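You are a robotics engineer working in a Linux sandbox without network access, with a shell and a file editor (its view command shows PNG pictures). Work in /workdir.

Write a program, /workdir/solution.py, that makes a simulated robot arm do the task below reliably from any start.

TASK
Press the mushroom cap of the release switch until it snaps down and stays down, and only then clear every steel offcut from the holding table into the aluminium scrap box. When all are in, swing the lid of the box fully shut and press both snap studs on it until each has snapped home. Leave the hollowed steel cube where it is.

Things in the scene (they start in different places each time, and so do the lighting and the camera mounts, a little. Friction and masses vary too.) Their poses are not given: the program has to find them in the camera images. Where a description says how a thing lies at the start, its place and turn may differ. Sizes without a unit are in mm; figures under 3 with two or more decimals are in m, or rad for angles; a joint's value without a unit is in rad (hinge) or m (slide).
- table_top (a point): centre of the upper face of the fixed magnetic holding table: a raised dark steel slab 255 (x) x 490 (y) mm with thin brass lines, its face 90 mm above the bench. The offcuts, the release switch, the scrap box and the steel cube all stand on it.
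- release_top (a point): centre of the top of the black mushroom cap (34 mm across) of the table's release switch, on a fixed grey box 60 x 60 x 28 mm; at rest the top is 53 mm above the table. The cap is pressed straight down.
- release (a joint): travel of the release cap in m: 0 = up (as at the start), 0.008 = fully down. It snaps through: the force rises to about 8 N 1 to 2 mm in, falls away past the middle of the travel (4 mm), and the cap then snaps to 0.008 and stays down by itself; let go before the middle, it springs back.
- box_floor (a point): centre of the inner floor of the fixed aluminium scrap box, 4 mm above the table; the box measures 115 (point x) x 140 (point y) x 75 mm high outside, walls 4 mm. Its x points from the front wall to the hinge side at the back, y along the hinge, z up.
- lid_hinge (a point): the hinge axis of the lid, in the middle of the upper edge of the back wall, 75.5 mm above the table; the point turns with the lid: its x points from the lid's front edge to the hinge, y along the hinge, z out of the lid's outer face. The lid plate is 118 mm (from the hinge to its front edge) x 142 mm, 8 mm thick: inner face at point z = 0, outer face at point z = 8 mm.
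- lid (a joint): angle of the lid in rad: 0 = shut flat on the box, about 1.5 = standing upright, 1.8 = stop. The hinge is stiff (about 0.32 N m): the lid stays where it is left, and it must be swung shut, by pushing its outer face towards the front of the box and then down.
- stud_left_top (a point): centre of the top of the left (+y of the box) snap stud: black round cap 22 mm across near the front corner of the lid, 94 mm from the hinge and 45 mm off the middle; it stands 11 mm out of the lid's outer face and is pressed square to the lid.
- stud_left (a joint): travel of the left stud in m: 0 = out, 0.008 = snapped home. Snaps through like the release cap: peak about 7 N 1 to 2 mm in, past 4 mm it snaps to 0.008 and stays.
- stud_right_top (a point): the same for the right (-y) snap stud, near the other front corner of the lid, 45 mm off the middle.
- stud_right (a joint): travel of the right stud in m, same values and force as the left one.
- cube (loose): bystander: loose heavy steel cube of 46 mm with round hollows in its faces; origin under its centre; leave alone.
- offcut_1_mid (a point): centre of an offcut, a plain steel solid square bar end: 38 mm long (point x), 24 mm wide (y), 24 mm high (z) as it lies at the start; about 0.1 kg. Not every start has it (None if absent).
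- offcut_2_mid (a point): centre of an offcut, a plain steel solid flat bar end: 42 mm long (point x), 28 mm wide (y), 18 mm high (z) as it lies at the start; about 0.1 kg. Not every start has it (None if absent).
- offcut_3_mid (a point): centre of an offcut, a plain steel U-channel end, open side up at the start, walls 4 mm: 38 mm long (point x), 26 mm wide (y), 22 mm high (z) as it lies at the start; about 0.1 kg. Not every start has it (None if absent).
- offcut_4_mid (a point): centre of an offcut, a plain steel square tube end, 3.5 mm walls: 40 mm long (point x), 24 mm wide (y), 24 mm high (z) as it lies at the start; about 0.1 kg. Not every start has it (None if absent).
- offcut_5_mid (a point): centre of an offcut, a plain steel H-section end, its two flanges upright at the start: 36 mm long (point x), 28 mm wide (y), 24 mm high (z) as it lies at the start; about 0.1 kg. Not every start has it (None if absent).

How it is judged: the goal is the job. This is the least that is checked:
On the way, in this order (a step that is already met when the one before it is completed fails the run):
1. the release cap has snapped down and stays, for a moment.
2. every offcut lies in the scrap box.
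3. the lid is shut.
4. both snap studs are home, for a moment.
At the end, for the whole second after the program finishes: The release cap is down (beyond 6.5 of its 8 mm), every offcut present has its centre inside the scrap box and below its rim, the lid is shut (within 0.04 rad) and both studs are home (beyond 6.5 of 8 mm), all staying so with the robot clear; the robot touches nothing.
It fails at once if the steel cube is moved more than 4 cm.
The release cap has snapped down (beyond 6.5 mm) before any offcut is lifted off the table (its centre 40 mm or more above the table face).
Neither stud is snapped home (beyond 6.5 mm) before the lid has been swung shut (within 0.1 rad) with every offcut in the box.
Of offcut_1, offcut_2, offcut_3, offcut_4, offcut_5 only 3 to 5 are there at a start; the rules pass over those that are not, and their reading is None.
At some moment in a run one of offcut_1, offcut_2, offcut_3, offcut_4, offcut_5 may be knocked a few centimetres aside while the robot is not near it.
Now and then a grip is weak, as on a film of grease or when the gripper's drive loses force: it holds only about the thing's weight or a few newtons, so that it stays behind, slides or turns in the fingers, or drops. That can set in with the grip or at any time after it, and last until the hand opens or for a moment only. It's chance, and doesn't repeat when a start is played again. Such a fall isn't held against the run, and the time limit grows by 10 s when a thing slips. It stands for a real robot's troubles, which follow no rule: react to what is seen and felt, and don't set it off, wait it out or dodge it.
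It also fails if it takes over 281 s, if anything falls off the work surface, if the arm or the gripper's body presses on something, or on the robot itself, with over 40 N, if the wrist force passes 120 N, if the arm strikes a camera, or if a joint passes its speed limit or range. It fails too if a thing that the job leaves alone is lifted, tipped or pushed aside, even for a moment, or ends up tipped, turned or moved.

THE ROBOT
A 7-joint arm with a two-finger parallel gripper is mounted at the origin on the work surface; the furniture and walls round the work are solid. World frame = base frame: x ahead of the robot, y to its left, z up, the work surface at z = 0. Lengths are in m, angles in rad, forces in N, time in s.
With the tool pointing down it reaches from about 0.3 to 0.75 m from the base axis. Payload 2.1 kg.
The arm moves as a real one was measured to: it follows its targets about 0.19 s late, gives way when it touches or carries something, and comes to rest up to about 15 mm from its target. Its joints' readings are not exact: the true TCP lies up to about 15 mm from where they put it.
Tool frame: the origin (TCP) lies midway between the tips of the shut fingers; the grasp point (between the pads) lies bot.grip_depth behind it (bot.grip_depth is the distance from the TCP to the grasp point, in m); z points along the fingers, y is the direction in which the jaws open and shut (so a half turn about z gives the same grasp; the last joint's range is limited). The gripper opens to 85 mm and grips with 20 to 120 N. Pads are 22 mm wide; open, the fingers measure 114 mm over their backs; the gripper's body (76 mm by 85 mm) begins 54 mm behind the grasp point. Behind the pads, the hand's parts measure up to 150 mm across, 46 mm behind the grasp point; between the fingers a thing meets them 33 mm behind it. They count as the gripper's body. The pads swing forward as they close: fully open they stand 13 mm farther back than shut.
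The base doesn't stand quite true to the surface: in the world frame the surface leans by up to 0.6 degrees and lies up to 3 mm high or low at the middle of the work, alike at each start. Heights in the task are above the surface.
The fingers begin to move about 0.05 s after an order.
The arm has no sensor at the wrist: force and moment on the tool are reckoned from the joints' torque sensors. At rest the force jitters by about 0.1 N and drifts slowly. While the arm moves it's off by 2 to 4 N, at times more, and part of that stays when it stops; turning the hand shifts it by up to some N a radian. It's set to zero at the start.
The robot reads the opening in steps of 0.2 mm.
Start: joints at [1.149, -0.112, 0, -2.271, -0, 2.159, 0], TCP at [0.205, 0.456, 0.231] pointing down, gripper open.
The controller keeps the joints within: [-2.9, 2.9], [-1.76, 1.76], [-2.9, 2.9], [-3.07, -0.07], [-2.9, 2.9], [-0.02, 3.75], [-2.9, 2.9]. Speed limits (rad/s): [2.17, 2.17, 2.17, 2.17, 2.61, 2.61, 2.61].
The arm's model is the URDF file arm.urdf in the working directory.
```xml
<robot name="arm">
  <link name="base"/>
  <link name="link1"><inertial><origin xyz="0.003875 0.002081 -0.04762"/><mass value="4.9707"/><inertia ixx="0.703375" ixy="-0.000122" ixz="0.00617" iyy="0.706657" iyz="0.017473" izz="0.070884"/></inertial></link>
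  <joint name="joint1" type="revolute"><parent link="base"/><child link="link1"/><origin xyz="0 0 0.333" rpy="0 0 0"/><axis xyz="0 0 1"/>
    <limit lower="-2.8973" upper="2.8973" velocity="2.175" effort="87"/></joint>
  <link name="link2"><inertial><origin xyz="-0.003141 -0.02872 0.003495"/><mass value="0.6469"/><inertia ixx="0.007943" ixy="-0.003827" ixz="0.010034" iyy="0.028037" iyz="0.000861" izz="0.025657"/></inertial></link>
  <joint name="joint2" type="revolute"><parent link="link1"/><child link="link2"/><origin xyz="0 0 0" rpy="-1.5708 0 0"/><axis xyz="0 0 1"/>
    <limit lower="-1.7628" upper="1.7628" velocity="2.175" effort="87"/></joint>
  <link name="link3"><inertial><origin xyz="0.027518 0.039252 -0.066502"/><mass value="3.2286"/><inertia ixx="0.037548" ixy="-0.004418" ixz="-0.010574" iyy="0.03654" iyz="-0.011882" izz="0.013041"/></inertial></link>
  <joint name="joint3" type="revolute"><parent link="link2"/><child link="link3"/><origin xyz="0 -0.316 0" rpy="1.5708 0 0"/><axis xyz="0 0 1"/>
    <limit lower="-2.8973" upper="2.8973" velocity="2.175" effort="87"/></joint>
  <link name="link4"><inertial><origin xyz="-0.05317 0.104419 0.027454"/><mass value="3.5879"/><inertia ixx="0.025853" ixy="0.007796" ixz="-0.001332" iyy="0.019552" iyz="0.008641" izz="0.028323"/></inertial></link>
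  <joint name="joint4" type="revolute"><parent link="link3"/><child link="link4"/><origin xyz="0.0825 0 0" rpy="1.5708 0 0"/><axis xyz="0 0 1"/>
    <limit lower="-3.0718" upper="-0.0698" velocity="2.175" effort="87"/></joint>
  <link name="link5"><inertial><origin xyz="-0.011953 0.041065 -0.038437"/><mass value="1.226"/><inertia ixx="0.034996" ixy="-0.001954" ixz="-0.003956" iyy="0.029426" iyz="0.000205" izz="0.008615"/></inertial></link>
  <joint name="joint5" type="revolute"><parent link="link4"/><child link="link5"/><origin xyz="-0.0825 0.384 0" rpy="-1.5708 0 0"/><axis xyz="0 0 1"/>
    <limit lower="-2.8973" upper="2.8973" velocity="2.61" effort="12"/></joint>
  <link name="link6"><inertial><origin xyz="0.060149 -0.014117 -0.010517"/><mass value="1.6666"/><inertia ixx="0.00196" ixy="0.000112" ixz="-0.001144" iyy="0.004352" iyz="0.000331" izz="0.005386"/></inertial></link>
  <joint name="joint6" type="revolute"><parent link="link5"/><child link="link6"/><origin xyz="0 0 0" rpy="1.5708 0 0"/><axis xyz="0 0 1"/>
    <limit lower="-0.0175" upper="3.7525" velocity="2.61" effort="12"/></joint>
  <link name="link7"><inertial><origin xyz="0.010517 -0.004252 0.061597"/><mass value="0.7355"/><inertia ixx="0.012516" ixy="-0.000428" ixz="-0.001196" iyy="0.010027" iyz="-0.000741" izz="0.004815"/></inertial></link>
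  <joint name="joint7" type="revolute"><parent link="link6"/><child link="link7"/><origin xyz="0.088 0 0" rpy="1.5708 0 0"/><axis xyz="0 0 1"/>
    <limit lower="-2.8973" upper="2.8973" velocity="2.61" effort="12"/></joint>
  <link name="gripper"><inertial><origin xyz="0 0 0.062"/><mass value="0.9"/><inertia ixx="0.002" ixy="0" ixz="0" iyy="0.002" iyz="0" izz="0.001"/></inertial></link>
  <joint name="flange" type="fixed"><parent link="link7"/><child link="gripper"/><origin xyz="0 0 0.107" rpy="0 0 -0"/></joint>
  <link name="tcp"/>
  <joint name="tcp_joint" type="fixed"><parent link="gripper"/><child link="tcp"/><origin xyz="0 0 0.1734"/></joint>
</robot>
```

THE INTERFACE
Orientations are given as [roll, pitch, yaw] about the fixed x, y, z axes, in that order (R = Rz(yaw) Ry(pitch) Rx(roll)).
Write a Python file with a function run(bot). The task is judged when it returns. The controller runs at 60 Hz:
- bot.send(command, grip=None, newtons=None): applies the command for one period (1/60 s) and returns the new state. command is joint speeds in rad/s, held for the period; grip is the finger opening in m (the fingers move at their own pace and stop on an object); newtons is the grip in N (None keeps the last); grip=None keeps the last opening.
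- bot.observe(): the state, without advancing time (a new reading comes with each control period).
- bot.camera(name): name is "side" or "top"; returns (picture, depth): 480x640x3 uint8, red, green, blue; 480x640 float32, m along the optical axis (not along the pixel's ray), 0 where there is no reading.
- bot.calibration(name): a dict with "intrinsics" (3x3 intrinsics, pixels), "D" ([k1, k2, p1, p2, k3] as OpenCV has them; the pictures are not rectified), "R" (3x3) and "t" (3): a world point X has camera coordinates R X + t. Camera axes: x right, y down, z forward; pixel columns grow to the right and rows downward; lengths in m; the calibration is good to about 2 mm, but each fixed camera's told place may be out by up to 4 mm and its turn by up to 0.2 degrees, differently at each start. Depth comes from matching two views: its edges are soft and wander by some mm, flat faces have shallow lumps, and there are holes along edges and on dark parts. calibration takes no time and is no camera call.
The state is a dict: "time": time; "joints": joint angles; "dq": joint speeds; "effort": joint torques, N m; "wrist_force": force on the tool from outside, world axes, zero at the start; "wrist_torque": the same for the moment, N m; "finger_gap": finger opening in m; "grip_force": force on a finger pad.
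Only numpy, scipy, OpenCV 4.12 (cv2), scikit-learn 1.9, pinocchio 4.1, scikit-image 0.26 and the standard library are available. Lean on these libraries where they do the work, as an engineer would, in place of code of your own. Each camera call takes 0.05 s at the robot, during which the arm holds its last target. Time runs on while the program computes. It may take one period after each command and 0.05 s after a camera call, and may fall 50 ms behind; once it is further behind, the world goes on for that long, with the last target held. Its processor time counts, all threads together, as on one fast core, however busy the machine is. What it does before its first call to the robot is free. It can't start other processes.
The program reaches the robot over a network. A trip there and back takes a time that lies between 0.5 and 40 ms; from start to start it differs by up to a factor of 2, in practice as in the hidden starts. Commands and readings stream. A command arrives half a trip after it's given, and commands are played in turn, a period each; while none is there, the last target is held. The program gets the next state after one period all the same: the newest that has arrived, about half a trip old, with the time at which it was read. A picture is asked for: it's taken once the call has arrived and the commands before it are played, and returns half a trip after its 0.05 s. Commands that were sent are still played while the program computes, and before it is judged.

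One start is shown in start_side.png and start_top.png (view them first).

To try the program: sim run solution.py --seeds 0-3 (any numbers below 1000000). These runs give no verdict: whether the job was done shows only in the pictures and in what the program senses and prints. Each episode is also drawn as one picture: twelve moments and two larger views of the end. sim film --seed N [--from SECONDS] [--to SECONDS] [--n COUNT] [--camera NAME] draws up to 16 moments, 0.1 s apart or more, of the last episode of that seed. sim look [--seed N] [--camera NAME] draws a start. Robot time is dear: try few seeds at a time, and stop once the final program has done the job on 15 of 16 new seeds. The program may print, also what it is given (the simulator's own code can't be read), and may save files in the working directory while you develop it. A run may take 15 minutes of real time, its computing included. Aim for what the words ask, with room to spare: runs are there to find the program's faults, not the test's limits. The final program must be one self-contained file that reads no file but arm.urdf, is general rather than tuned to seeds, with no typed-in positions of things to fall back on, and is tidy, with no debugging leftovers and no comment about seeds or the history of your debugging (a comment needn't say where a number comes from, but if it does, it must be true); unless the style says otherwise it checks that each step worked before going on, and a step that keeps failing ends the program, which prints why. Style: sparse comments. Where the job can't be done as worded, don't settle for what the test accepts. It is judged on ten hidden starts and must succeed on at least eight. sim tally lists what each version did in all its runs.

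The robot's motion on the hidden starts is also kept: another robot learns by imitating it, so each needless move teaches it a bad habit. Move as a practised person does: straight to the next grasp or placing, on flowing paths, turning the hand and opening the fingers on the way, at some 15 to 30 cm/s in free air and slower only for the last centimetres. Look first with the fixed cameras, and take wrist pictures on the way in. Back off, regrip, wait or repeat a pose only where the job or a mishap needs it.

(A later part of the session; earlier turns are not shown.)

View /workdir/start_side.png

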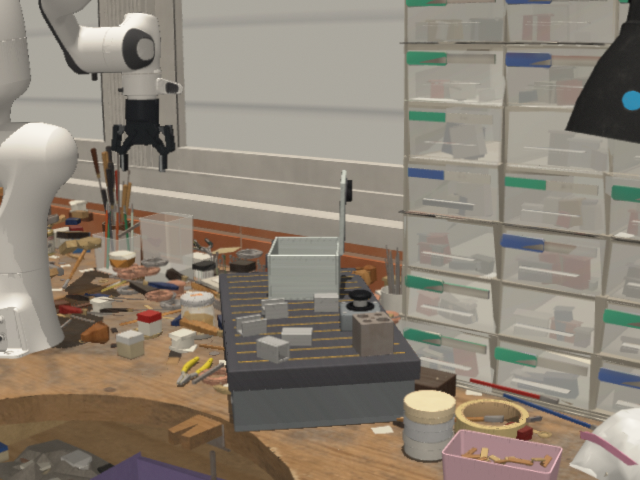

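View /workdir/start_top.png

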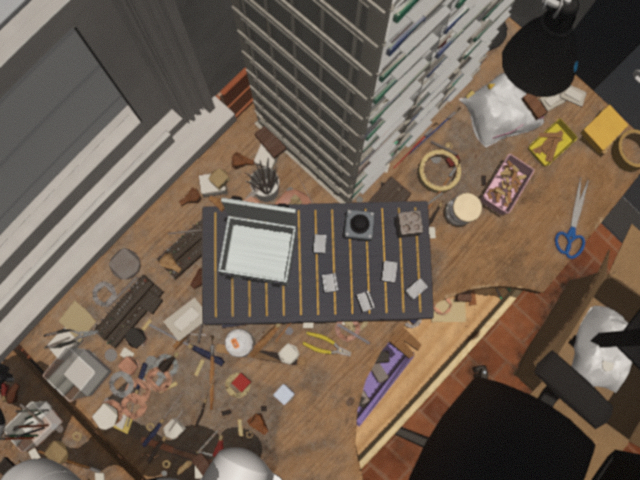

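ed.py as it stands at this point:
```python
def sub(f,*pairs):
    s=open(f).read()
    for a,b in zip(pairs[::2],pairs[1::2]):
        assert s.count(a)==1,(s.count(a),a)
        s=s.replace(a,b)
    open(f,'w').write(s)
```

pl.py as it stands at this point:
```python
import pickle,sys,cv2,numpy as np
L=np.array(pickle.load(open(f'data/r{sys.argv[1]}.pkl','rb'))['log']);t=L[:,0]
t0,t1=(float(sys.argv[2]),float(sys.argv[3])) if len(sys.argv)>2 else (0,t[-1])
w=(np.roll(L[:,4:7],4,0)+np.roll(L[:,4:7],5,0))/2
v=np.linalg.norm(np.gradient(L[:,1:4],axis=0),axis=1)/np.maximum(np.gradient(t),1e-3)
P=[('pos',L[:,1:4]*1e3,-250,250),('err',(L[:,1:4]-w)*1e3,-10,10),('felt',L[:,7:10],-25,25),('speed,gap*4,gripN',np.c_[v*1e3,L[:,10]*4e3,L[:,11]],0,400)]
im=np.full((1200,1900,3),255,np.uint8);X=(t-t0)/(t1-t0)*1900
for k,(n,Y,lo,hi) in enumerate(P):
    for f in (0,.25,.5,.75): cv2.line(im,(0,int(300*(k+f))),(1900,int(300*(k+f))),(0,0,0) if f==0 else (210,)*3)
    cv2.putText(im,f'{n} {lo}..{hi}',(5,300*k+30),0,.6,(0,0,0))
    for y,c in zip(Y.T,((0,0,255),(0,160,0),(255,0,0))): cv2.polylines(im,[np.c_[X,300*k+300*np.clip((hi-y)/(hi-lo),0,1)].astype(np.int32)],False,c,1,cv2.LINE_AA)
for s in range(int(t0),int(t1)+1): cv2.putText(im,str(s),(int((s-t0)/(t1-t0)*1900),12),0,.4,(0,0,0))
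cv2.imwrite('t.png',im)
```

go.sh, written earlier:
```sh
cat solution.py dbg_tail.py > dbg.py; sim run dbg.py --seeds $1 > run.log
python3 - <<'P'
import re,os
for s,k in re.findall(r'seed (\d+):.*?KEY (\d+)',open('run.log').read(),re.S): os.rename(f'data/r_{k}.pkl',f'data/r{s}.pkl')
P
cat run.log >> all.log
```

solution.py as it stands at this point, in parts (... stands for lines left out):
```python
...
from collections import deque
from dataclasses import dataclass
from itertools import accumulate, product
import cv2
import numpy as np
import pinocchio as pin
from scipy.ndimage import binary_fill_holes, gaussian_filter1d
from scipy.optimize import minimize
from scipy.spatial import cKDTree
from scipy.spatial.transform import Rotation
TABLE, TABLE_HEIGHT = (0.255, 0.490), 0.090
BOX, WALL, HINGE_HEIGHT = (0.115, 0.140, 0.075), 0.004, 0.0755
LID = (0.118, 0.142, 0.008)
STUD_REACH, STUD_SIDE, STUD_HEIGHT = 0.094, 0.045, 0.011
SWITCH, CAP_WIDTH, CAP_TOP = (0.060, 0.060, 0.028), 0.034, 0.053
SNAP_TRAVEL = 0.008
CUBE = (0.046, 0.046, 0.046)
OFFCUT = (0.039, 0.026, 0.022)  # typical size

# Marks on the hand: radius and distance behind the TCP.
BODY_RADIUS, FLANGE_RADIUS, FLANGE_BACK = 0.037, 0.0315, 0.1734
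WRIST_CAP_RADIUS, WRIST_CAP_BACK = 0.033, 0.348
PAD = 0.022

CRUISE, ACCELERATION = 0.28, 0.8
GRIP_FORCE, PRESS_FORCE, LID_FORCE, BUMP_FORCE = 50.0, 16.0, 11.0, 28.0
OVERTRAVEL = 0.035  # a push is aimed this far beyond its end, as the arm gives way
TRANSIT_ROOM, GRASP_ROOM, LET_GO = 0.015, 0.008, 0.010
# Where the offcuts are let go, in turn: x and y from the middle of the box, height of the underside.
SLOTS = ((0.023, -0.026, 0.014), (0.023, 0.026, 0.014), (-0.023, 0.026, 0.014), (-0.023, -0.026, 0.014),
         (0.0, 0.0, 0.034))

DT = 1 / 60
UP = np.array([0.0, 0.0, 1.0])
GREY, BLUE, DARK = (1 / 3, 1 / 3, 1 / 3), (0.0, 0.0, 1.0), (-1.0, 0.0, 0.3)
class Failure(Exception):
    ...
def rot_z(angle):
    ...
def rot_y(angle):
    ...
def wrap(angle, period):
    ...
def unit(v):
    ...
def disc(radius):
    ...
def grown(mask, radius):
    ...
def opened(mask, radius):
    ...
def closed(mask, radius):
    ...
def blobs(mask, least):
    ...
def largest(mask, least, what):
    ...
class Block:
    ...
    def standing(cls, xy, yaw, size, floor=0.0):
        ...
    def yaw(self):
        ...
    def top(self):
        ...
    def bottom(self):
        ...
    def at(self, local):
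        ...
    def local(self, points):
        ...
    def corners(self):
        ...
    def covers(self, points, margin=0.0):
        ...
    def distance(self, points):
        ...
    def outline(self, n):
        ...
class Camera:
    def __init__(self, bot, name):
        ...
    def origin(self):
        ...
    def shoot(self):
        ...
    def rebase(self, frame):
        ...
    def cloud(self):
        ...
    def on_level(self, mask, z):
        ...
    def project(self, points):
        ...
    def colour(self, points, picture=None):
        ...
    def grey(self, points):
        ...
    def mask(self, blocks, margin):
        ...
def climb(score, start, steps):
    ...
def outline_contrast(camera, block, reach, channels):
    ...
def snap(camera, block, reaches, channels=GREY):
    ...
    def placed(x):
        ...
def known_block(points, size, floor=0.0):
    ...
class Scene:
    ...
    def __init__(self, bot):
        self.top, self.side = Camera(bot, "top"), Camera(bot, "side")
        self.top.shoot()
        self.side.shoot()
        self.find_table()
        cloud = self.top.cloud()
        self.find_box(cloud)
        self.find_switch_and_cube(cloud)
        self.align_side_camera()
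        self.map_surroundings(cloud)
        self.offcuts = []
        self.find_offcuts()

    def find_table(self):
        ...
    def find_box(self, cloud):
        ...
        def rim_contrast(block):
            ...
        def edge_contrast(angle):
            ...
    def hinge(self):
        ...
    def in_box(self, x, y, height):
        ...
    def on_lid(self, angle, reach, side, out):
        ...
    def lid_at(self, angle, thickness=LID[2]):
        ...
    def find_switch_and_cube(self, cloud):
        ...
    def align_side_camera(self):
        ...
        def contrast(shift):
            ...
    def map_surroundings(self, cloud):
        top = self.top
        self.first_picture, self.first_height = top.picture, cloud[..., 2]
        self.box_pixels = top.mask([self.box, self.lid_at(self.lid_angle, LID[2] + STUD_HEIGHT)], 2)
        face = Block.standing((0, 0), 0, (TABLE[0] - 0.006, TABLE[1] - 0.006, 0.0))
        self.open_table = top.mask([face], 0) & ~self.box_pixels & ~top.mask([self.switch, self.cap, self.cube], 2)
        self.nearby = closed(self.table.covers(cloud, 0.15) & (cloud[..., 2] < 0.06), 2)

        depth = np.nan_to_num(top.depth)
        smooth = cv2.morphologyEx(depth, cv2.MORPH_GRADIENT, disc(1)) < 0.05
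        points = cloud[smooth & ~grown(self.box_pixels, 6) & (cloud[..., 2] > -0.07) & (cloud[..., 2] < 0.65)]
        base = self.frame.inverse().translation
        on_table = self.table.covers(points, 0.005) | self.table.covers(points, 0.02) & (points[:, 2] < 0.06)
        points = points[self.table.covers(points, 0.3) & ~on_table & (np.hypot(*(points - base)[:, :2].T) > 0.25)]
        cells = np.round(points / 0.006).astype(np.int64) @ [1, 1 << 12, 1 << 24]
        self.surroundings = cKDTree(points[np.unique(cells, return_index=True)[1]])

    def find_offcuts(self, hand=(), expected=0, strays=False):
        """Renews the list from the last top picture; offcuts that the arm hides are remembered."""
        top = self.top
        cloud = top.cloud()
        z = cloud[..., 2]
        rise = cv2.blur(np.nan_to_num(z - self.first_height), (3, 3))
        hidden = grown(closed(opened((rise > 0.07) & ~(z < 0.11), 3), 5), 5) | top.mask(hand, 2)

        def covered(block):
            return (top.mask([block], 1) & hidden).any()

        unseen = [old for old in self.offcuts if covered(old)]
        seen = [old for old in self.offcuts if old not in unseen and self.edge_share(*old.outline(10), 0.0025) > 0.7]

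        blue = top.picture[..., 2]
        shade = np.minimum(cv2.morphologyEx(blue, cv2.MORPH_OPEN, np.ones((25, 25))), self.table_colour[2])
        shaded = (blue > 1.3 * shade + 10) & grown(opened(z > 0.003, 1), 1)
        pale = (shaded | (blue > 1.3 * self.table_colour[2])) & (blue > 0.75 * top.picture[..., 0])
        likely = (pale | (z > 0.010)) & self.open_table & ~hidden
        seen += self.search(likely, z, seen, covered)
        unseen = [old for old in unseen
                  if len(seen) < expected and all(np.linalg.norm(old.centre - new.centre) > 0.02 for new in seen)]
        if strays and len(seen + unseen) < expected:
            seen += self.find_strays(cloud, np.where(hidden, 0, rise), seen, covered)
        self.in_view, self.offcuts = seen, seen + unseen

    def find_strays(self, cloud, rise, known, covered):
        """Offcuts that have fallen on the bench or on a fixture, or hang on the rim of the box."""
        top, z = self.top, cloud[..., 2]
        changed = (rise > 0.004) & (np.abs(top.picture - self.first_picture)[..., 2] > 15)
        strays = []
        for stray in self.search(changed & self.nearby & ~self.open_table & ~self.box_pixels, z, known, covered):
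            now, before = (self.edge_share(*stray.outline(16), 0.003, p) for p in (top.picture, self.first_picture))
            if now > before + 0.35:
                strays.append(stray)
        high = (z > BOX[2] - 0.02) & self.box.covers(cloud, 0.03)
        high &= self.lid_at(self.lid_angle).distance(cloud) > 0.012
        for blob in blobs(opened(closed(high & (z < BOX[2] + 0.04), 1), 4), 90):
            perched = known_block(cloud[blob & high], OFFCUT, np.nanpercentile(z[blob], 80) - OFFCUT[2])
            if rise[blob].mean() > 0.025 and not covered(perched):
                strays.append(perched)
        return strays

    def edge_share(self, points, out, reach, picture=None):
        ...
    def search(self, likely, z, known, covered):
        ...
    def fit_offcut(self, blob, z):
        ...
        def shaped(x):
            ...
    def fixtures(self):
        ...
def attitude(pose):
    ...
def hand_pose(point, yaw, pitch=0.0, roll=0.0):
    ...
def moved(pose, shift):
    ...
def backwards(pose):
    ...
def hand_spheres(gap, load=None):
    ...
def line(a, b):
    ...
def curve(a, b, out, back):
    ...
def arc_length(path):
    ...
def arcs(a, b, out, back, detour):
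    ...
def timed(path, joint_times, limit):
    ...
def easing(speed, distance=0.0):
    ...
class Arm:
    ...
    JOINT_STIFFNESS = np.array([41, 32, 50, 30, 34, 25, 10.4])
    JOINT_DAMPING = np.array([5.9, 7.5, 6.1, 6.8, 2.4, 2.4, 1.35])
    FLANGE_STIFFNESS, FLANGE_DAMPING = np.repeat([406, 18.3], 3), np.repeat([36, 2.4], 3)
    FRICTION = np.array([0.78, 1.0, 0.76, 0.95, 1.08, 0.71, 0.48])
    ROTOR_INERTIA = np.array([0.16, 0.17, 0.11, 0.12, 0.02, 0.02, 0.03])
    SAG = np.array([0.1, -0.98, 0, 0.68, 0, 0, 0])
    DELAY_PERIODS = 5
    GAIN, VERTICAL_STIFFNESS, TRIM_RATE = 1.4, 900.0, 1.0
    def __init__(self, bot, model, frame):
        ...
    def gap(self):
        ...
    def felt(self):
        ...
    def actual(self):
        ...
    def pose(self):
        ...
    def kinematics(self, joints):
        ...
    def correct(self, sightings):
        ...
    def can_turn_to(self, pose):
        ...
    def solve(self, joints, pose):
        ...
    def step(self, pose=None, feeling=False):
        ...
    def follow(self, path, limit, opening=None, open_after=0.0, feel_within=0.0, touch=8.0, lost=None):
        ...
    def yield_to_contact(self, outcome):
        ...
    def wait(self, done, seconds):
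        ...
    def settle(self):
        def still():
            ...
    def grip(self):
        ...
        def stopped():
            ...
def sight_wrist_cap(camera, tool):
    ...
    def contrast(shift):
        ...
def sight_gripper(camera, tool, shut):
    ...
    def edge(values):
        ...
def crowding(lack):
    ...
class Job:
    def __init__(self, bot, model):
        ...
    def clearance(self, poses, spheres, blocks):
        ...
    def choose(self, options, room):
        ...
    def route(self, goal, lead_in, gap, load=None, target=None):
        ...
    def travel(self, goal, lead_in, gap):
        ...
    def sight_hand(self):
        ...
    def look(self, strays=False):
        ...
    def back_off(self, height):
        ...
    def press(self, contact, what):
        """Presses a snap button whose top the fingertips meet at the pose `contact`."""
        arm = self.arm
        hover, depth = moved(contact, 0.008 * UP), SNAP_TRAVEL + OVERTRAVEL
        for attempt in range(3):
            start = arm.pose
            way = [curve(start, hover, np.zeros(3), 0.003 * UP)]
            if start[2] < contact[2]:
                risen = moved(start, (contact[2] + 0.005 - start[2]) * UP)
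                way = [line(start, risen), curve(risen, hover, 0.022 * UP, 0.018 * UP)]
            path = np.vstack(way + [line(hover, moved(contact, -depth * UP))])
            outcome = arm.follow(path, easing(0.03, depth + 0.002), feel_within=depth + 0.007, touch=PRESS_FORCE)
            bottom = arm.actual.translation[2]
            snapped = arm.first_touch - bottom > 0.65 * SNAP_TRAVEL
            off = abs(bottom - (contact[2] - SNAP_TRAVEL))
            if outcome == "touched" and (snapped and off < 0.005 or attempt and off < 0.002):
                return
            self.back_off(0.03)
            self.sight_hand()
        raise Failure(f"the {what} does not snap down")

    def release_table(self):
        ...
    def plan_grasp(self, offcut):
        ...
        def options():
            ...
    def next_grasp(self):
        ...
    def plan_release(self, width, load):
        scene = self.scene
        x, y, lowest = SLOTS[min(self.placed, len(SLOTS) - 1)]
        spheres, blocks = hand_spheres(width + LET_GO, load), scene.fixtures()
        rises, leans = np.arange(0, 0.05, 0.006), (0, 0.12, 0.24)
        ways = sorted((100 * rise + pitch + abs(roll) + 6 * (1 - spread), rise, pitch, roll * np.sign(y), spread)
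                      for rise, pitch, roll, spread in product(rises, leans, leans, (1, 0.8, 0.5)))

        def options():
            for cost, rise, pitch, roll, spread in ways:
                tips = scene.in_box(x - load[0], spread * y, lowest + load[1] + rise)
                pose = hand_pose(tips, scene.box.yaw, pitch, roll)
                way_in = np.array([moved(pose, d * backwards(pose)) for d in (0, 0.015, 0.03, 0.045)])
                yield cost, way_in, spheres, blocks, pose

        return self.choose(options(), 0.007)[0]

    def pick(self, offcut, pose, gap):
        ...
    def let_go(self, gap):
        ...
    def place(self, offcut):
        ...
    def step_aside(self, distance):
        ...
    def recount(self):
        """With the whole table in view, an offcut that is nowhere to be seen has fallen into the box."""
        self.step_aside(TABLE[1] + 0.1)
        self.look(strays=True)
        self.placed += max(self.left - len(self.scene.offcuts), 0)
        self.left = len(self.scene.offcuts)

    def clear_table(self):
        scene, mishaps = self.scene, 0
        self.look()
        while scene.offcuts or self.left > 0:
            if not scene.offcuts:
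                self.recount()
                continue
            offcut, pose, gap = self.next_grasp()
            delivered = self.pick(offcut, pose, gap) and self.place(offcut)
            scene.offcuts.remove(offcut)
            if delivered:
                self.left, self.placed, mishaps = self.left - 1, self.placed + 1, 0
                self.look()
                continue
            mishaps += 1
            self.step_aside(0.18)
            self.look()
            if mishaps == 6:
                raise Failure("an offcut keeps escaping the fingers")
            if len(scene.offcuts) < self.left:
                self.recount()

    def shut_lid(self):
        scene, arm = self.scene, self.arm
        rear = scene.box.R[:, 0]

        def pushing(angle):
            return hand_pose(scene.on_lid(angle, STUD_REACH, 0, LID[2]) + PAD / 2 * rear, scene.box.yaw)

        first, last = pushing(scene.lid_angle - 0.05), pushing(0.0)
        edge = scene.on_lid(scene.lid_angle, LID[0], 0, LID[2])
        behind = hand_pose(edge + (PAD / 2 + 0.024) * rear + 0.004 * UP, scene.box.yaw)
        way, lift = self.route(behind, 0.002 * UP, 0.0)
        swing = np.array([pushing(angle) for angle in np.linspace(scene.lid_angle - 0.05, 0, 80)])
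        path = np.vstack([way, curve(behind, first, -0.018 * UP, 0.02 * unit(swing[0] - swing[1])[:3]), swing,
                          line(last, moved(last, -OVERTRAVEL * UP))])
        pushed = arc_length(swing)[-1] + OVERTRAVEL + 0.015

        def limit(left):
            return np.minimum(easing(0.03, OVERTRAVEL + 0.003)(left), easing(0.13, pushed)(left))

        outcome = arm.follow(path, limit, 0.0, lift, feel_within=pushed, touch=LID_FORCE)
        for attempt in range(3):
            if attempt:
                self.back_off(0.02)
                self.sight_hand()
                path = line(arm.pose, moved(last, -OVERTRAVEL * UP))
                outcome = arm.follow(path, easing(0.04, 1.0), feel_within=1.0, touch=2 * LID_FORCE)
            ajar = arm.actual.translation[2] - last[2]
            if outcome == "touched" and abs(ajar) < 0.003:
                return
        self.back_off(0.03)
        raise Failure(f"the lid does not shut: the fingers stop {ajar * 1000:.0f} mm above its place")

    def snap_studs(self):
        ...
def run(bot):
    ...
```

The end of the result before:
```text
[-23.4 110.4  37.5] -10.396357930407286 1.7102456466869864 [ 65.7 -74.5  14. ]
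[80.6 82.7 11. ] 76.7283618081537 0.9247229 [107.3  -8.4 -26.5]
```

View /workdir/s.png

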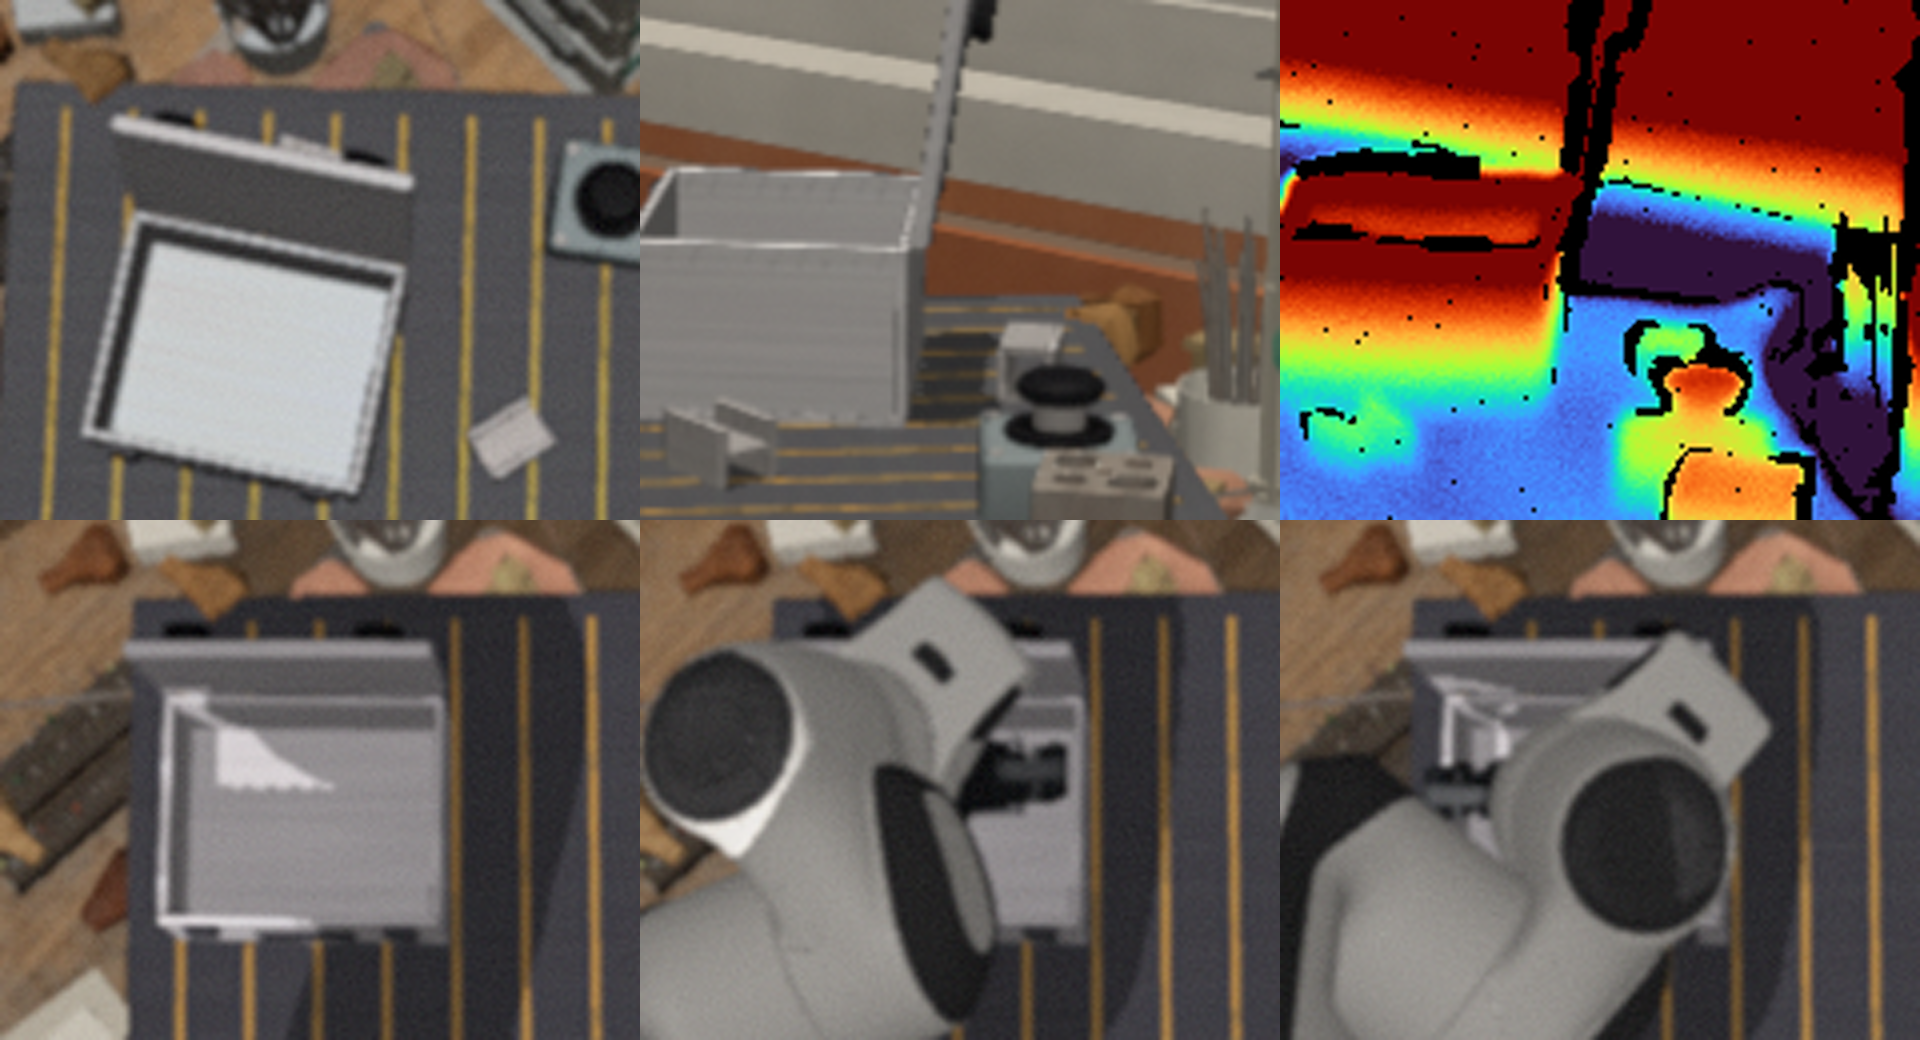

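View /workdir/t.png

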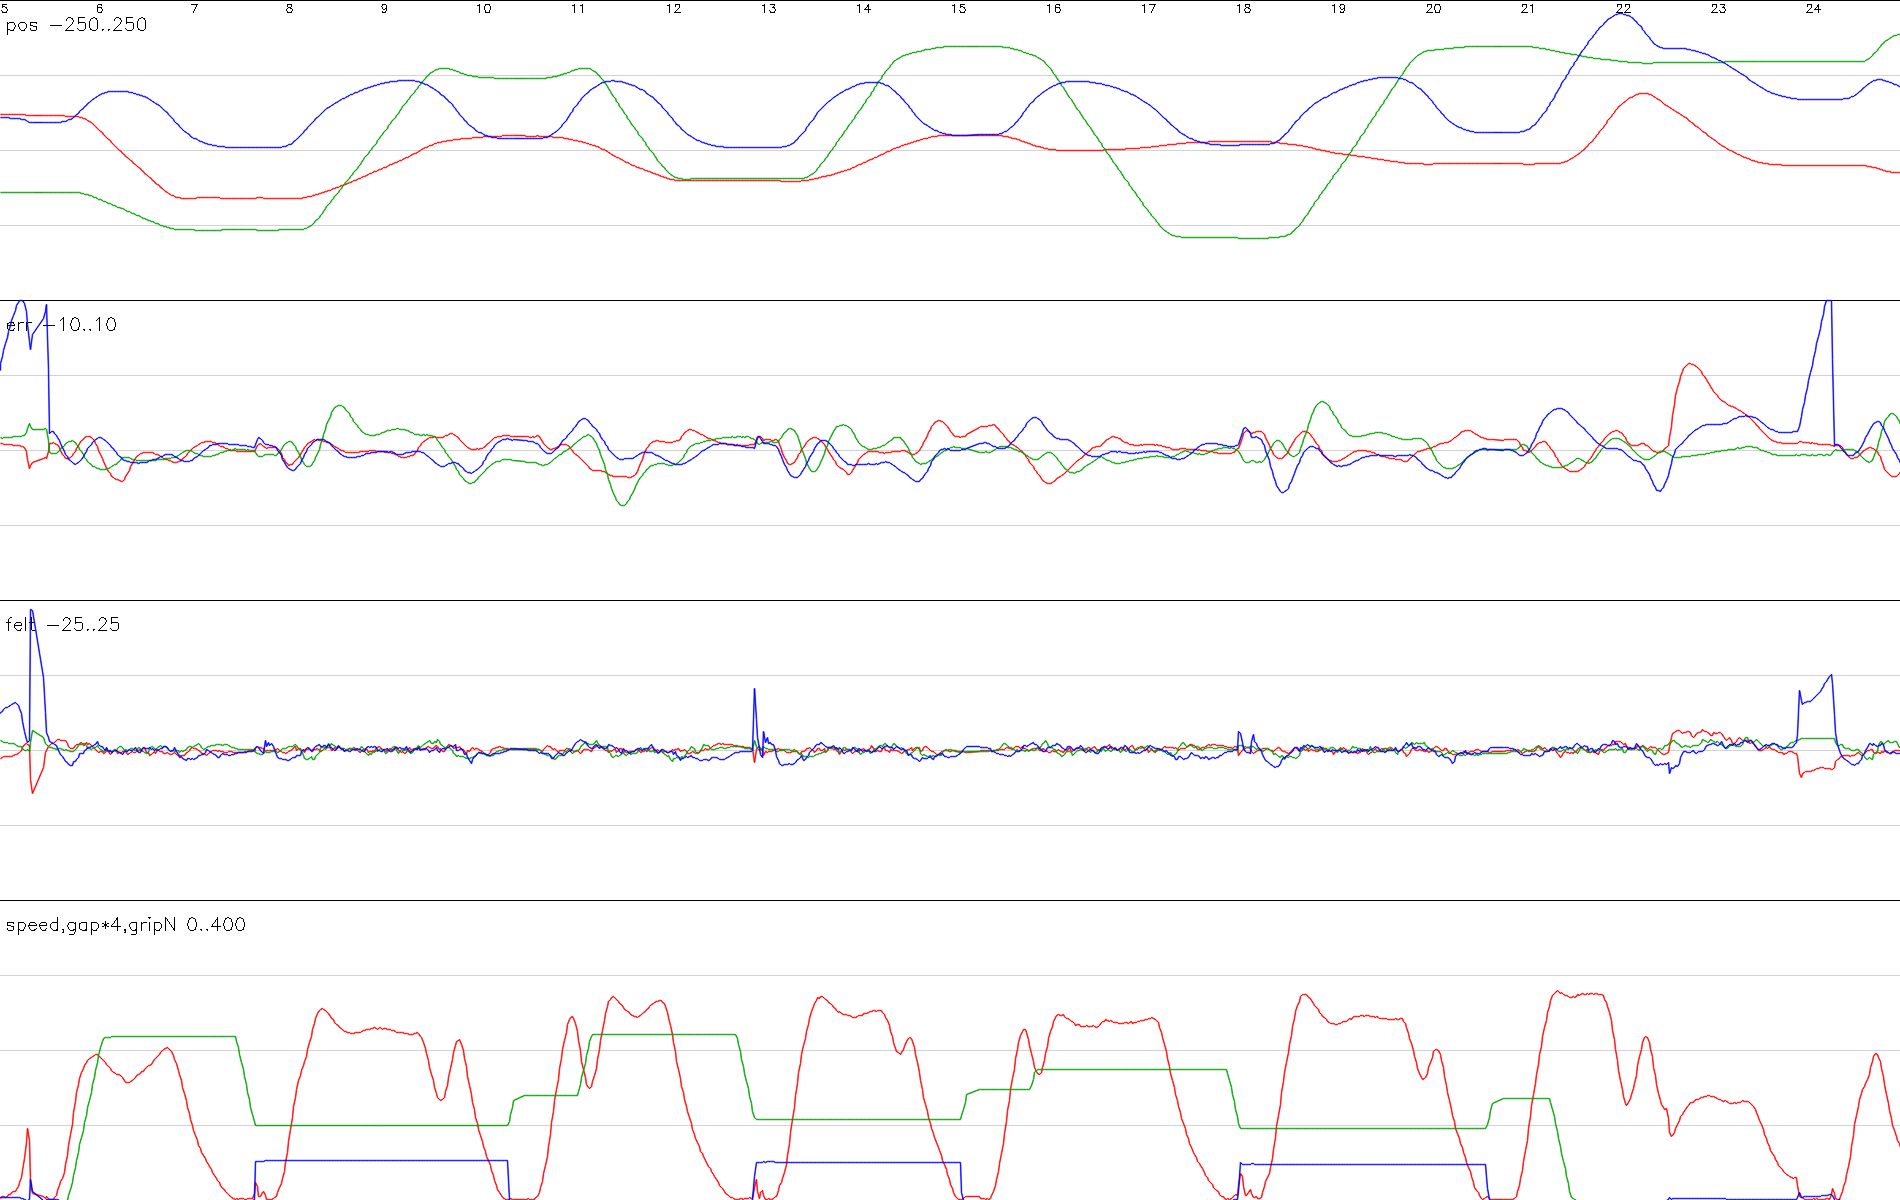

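```bash
cd /workdir; python3 - <<'E'
from ed import sub
def cut(a,b,new):
    s=open('solution.py').read();i=s.index(a);j=s.index(b,i);open('solution.py','w').write(s[:i]+new+s[j:])
cut('        self.box_pixels = top.mask','        self.nearby','        self.set_lid(self.lid_angle)\n')
cut('    def clear_table','        while scene.offcuts or','''    def clear_table(self):
        scene = self.scene
        self.look()
        self.clear_known_offcuts()
        scene.side.shoot()
        if self.placed < FEWEST_OFFCUTS or scene.glimpsed_behind_lid or scene.bulk_behind_lid() > 25:
            self.tip_lid_forward()
            self.recount()
            self.clear_known_offcuts()
        if self.placed < FEWEST_OFFCUTS:
            raise Failure(f"only {self.placed} offcuts were found")

    def clear_known_offcuts(self):
        scene, mishaps = self.scene, 0
''')
cut('    def shut_lid','        for attempt in range(3):\n            if attempt:','''    def pushing_lid(self, angle):
        scene = self.scene
        return hand_pose(scene.on_lid(angle, STUD_REACH, 0, LID[2]) + PAD / 2 * scene.box.R[:, 0], scene.box.yaw)

    def swing_lid(self, angle, press_on):
        """Reaches over the lid, pushes it to the angle, and then aims press_on further down."""
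        scene = self.scene
        edge = scene.on_lid(scene.lid_angle, LID[0], 0, LID[2])
        behind = hand_pose(edge + (PAD / 2 + 0.024) * scene.box.R[:, 0] + 0.004 * UP, scene.box.yaw)
        way, lift = self.route(behind, 0.002 * UP, 0.0)
        swing = np.array([self.pushing_lid(a) for a in np.linspace(scene.lid_angle - 0.05, angle, 80)])
        path = np.vstack([way, curve(behind, swing[0], -0.018 * UP, 0.02 * unit(swing[0] - swing[1])[:3]), swing,
                          line(swing[-1], moved(swing[-1], -press_on * UP))])
        pushed = arc_length(swing)[-1] + press_on + 0.015

        def limit(left):
            return np.minimum(easing(0.03, press_on + 0.003)(left), easing(0.13, pushed)(left))

        return self.arm.follow(path, limit, 0.0, lift, feel_within=pushed, touch=LID_FORCE)

    def tip_lid_forward(self):
        """Opens the table behind the lid to the top camera and the hand; the box can still be filled."""
        if self.swing_lid(TIPPED_LID, 0.0) != "there":
            raise Failure("the lid does not swing")
        self.scene.set_lid(TIPPED_LID)

    def shut_lid(self):
        arm, last = self.arm, self.pushing_lid(0.0)
        outcome = self.swing_lid(0.0, OVERTRAVEL)
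''')
sub('solution.py','    def find_offcuts(','''    def set_lid(self, angle):
        top, self.lid_angle = self.top, angle
        lid = self.lid_at(angle, LID[2] + STUD_HEIGHT)
        self.lid_pixels, self.box_pixels = top.mask([lid], 0), top.mask([self.box, lid], 2)
        face = Block.standing((0, 0), 0, (TABLE[0] - 0.006, TABLE[1] - 0.006, 0.0))
        self.open_table = top.mask([face], 0) & ~self.box_pixels & ~top.mask([self.switch, self.cap, self.cube], 2)

    def bulk_behind_lid(self):
        """Pixels in the densest clump that the side camera sees where the lid hides the table from above."""
        cloud = self.side.cloud()
        smooth = cv2.morphologyEx(np.nan_to_num(self.side.depth), cv2.MORPH_GRADIENT, disc(1)) < 0.025
        points = cloud[smooth & (cloud[..., 2] > 0.008) & (cloud[..., 2] < 0.045)]
        points = points[self.table.covers(points) & (self.box.local(points)[:, 0] > BOX[0] / 2 + 0.014)]
        columns, rows = self.top.project(points).round().astype(int).T
        points = points[grown(self.box_pixels, 6)[rows, columns]]
        return cKDTree(points).query_ball_point(points, 0.02, return_length=True).max(initial=0)

    def find_offcuts(''','''        seen += self.search(likely, z, seen, covered)
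''','''        for new in self.search(likely, z, seen, covered):
            if self.lid_angle > TIPPED_LID and self.lid_pixels[top.mask([new], 2)].mean() > 0.04:
                self.glimpsed_behind_lid = True
            else:
                seen.append(new)
''','        self.offcuts = []\n','        self.offcuts, self.glimpsed_behind_lid = [], False\n',
'  # typical size\n','  # typical size\nFEWEST_OFFCUTS = 3\n','TRANSIT_ROOM, GRASP_ROOM, LET_GO =','TIPPED_LID = 1.28\nTRANSIT_ROOM, GRASP_ROOM, LET_GO =',
'product(rises, leans, leans,','product(rises, (*leans, 0.36), leans,')
import pickle,glob,t1,t4
from solution import *
for f in sorted(glob.glob('data/[rs][0-9]*.pkl')):
    sc=Scene((t4.B if 'data/r' in f else t1.B)(pickle.load(open(f,'rb'))));print(f[5:-4],(len(sc.offcuts),int(sc.bulk_behind_lid()),int(sc.glimpsed_behind_lid)),end='; ')
E
awk 'length>120' solution.py; bash go.sh 200; cut -c1-160 run.log; python3 pl.py 200 13 35
```

View /workdir/t.png

```text
r0 (5, 4, 0); r1 (4, 10, 0); r10 (4, 0, 0); r100 (3, 0, 0); r101 (5, 0, 0); r102 (3, 10, 0); r103 (3, 3, 0); r104 (4, 0, 0); r105 (4, 2, 0); r106 (5, 0, 0); r107 (5, 0, 0); r11 (3, 0, 0); r12 (5, 0, 0); r13 (4, 3, 0); r14 (3, 0, 0); r2 (4, 0, 0); r200 (2, 75, 0); r201 (3, 0, 0); r202 (5, 0, 0); r203 (3, 1, 0); r204 (4, 0, 0); r205 (3, 0, 0); r206 (5, 0, 0); r207 (4, 0, 0); r3 (3, 0, 0); r4 (4, 0, 0); r5 (3, 0, 0); r6 (3, 2, 0); r7 (4, 0, 0); r8 (3, 0, 0); r9 (5, 0, 0); s0 (5, 0, 0); s1 (4, 3, 0); s10 (4, 0, 0); s11 (3, 0, 0); s12 (5, 0, 0); s13 (4, 1, 0); s2 (4, 0, 0); s3 (3, 0, 0); s4 (4, 0, 0); s5 (3, 0, 0); s6 (3, 0, 0); s7 (4, 0, 0); s8 (3, 0, 0); s9 (5, 30, 0); seed 200: ran (43.72 s, 1.55 s of it while the program computed)
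  peaks (forces smoothed over 0.04 s; joint_speed as a share of its limit): {'wrist_N': 21.57, 'joint_speed': 0.55}
  printed:
     0.55 find_offcuts 2/2 [-51, -212, 39, 25, 24] [-58, -25, 37, 29, 22]
     0.55 correct [(0.148, -4.6), (0.1734, -10.6)] [ 2.1  6.   2.1 -6.4  0.7 -3.6 -0.  -1.8 -0.3 -4.3]
     4.42 follow there at [ 65.8 -73.6  78.5] err [0.2 1.  0.5] ori [-11.5   0.    0. ] F [0.3 0.8 0.3] gap 0.0
     4.54 correct [(0.348, 1.3), (0.348, 4.9), (0.148, -2.1), (0.062, -2.8), (0.1734, -1.3)] [  0.6   9.    0.6  -6.6   0.3 -13.1  -0.   -2.3  -3.1  -2.2]
     5.81 follow touched at [ 65.  -73.   43.1] err [-0.6  1.6 33.1] ori [-11.5   0.    0. ] F [-6.2  2.2 20.2] gap -0.0
     5.81 correct [(0.0, 1.9)] [  0.7   8.3   0.6  -7.2  -0.7 -13.   -0.   -2.2  -3.4  -1.3]
     5.91 find_offcuts 1/2 [-51, -212, 39, 25, 24] [-58, -25, 37, 29, 22]
     7.69 follow there at [ -50.5 -211.6    4.4] err [0.5 0.8 0.4] ori [-8.8  0.   0. ] F [ 0.6 -0.2 -0.3] gap 50.9
     8.01 grip 22.9 51N err [0.7 0.1 0.5] F [ 0.4  0.4 -0.9]
     8.72 follow lost at [ -45.7 -169.4   70. ] err [ -40.7 -249.6   51.5] ori [-10.3 -14.8  -4.3] F [0.4 1.9 1.1] gap 0.0
    10.22 follow there at [-84.4  10.4 130.2] err [-0.7 -0.4  0.2] ori [0. 0. 0.] F [ 0.3 -1.  -0.3] gap 40.0
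    10.28 find_offcuts 1/2 [-52, -210, 38, 25, 23] [-58, -25, 37, 29, 22]
    12.24 follow there at [ -52.4 -209.1    4.3] err [-0.4  0.6  0.3] ori [-8.  0.  0.] F [-0.   0.3 -0.6] gap 51.1
    12.56 grip 22.9 51N err [ 0.3 -0.2  0.4] F [ 0.5  0.1 -0.5]
    13.28 follow lost at [ -46.9 -167.    70.1] err [ -41.5 -247.2   51.7] ori [-10.3 -14.8  -4.3] F [0.3 1.7 0.1] gap 0.0
    14.78 follow there at [-84.4  13.1 130.3] err [-0.8 -0.4  0.3] ori [0. 0. 0.] F [ 0.5 -0.5  0.1] gap 40.0
    14.82 find_offcuts 1/2 [-53, -207, 39, 25, 24] [-58, -25, 37, 29, 22]
    16.82 follow there at [ -53.7 -206.3    4.2] err [-0.4  0.6  0.2] ori [-6.7  0.   0. ] F [ 0.2  1.1 -0.5] gap 51.1
    17.13 grip 22.9 53N err [ 0.3 -0.2  0.5] F [ 0.3 -0.1 -0.7]
    19.55 follow there at [-4.9 79.6 18.6] err [ 0.4 -0.7  0.1] ori [-10.3 -14.8  -4.3] F [-0.5 -1.1 -1.3] gap 22.9
    19.72 find_offcuts 1/1 [-58, -25, 37, 29, 22]
    21.83 follow there at [-57.8 -23.7   4.4] err [0.3 0.8 0.4] ori [-56.8   0.    0. ] F [ 0.7  0.7 -0.6] gap 55.1
    22.15 grip 27.0 50N err [0.7 0.3 0.7] F [ 0.3  0.5 -0.1]
    24.15 follow there at [  4.6 131.4  18.7] err [ 0.8 -0.   0.1] ori [-10.3  11.1 -16. ] F [ 0.9  0.4 -0. ] gap 27.0
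    24.32 find_offcuts 0/0 
    26.94 follow there at [ 28.9  99.8 168.2] err [ 4.1 -1.4  0.4] ori [-10.3   0.    0. ] F [ 1.5 -0.4 -1.5] gap 0.0
    28.56 follow there at [-84.1 283.6 130.5] err [-0.5 -1.4  0.5] ori [0. 0. 0.] F [ 0.5 -0.7  0.3] gap 40.0
    28.61 find_offcuts 1/1 [81, 83, 43, 25, 22]
    31.64 follow there at [80.5 82.5  4.3] err [-0.1 -0.2  0.3] ori [-13.6   0.    0. ] F [-0.   0.1 -0.6] gap 69.1
    31.98 grip 38.7 50N err [ 0.6 -0.5  0.9] F [-0.5 -0.1 -0.6]
    34.78 follow there at [-40.4 139.9  31.1] err [0.5 0.3 0.2] ori [-10.3   6.8  -1.2] F [ 1.9 -0.2 -1. ] gap 38.7
    34.95 find_offcuts 0/0 
    38.23 follow touched at [-49.5 115.5  83.5] err [-0.7  0.9 35. ] ori [-10.3   0.    0. ] F [-3.1  1.2 11.8] gap -0.0
    39.78 follow touched at [-52.2 161.7  86.3] err [-0.7  0.9 34.8] ori [-10.3   0.    0. ] F [-9.2  0.4 22.7] gap 0.0
    41.52 follow touched at [-68.2  72.9  85.9] err [-0.6  0.6 34.4] ori [-10.3   0.    0. ] F [-8.3  2.5 24.1] gap 0.0
    42.30 follow there at [-70.1  73.1 146. ] err [-1.6  0.1  0.3] ori [-10.4   0.    0.1] F [-0.2 -0.3 -0.8] gap 0.0
    END 42.3
    42.42 correct [(0.348, -1.3), (0.348, -0.8), (0.148, 0.5), (0.062, -0.0), (0.1734, -2.2)] [  0.3   4.8   1.1  -8.3  -1.3 -12.3  -0.   -1.8  -3.   -4.2]
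    CUBE [-0.1  0.1] 0.1
    KEY 115906
seed 200 drawn, picture: /workdir/pics/film_58_200.png
1 run
```

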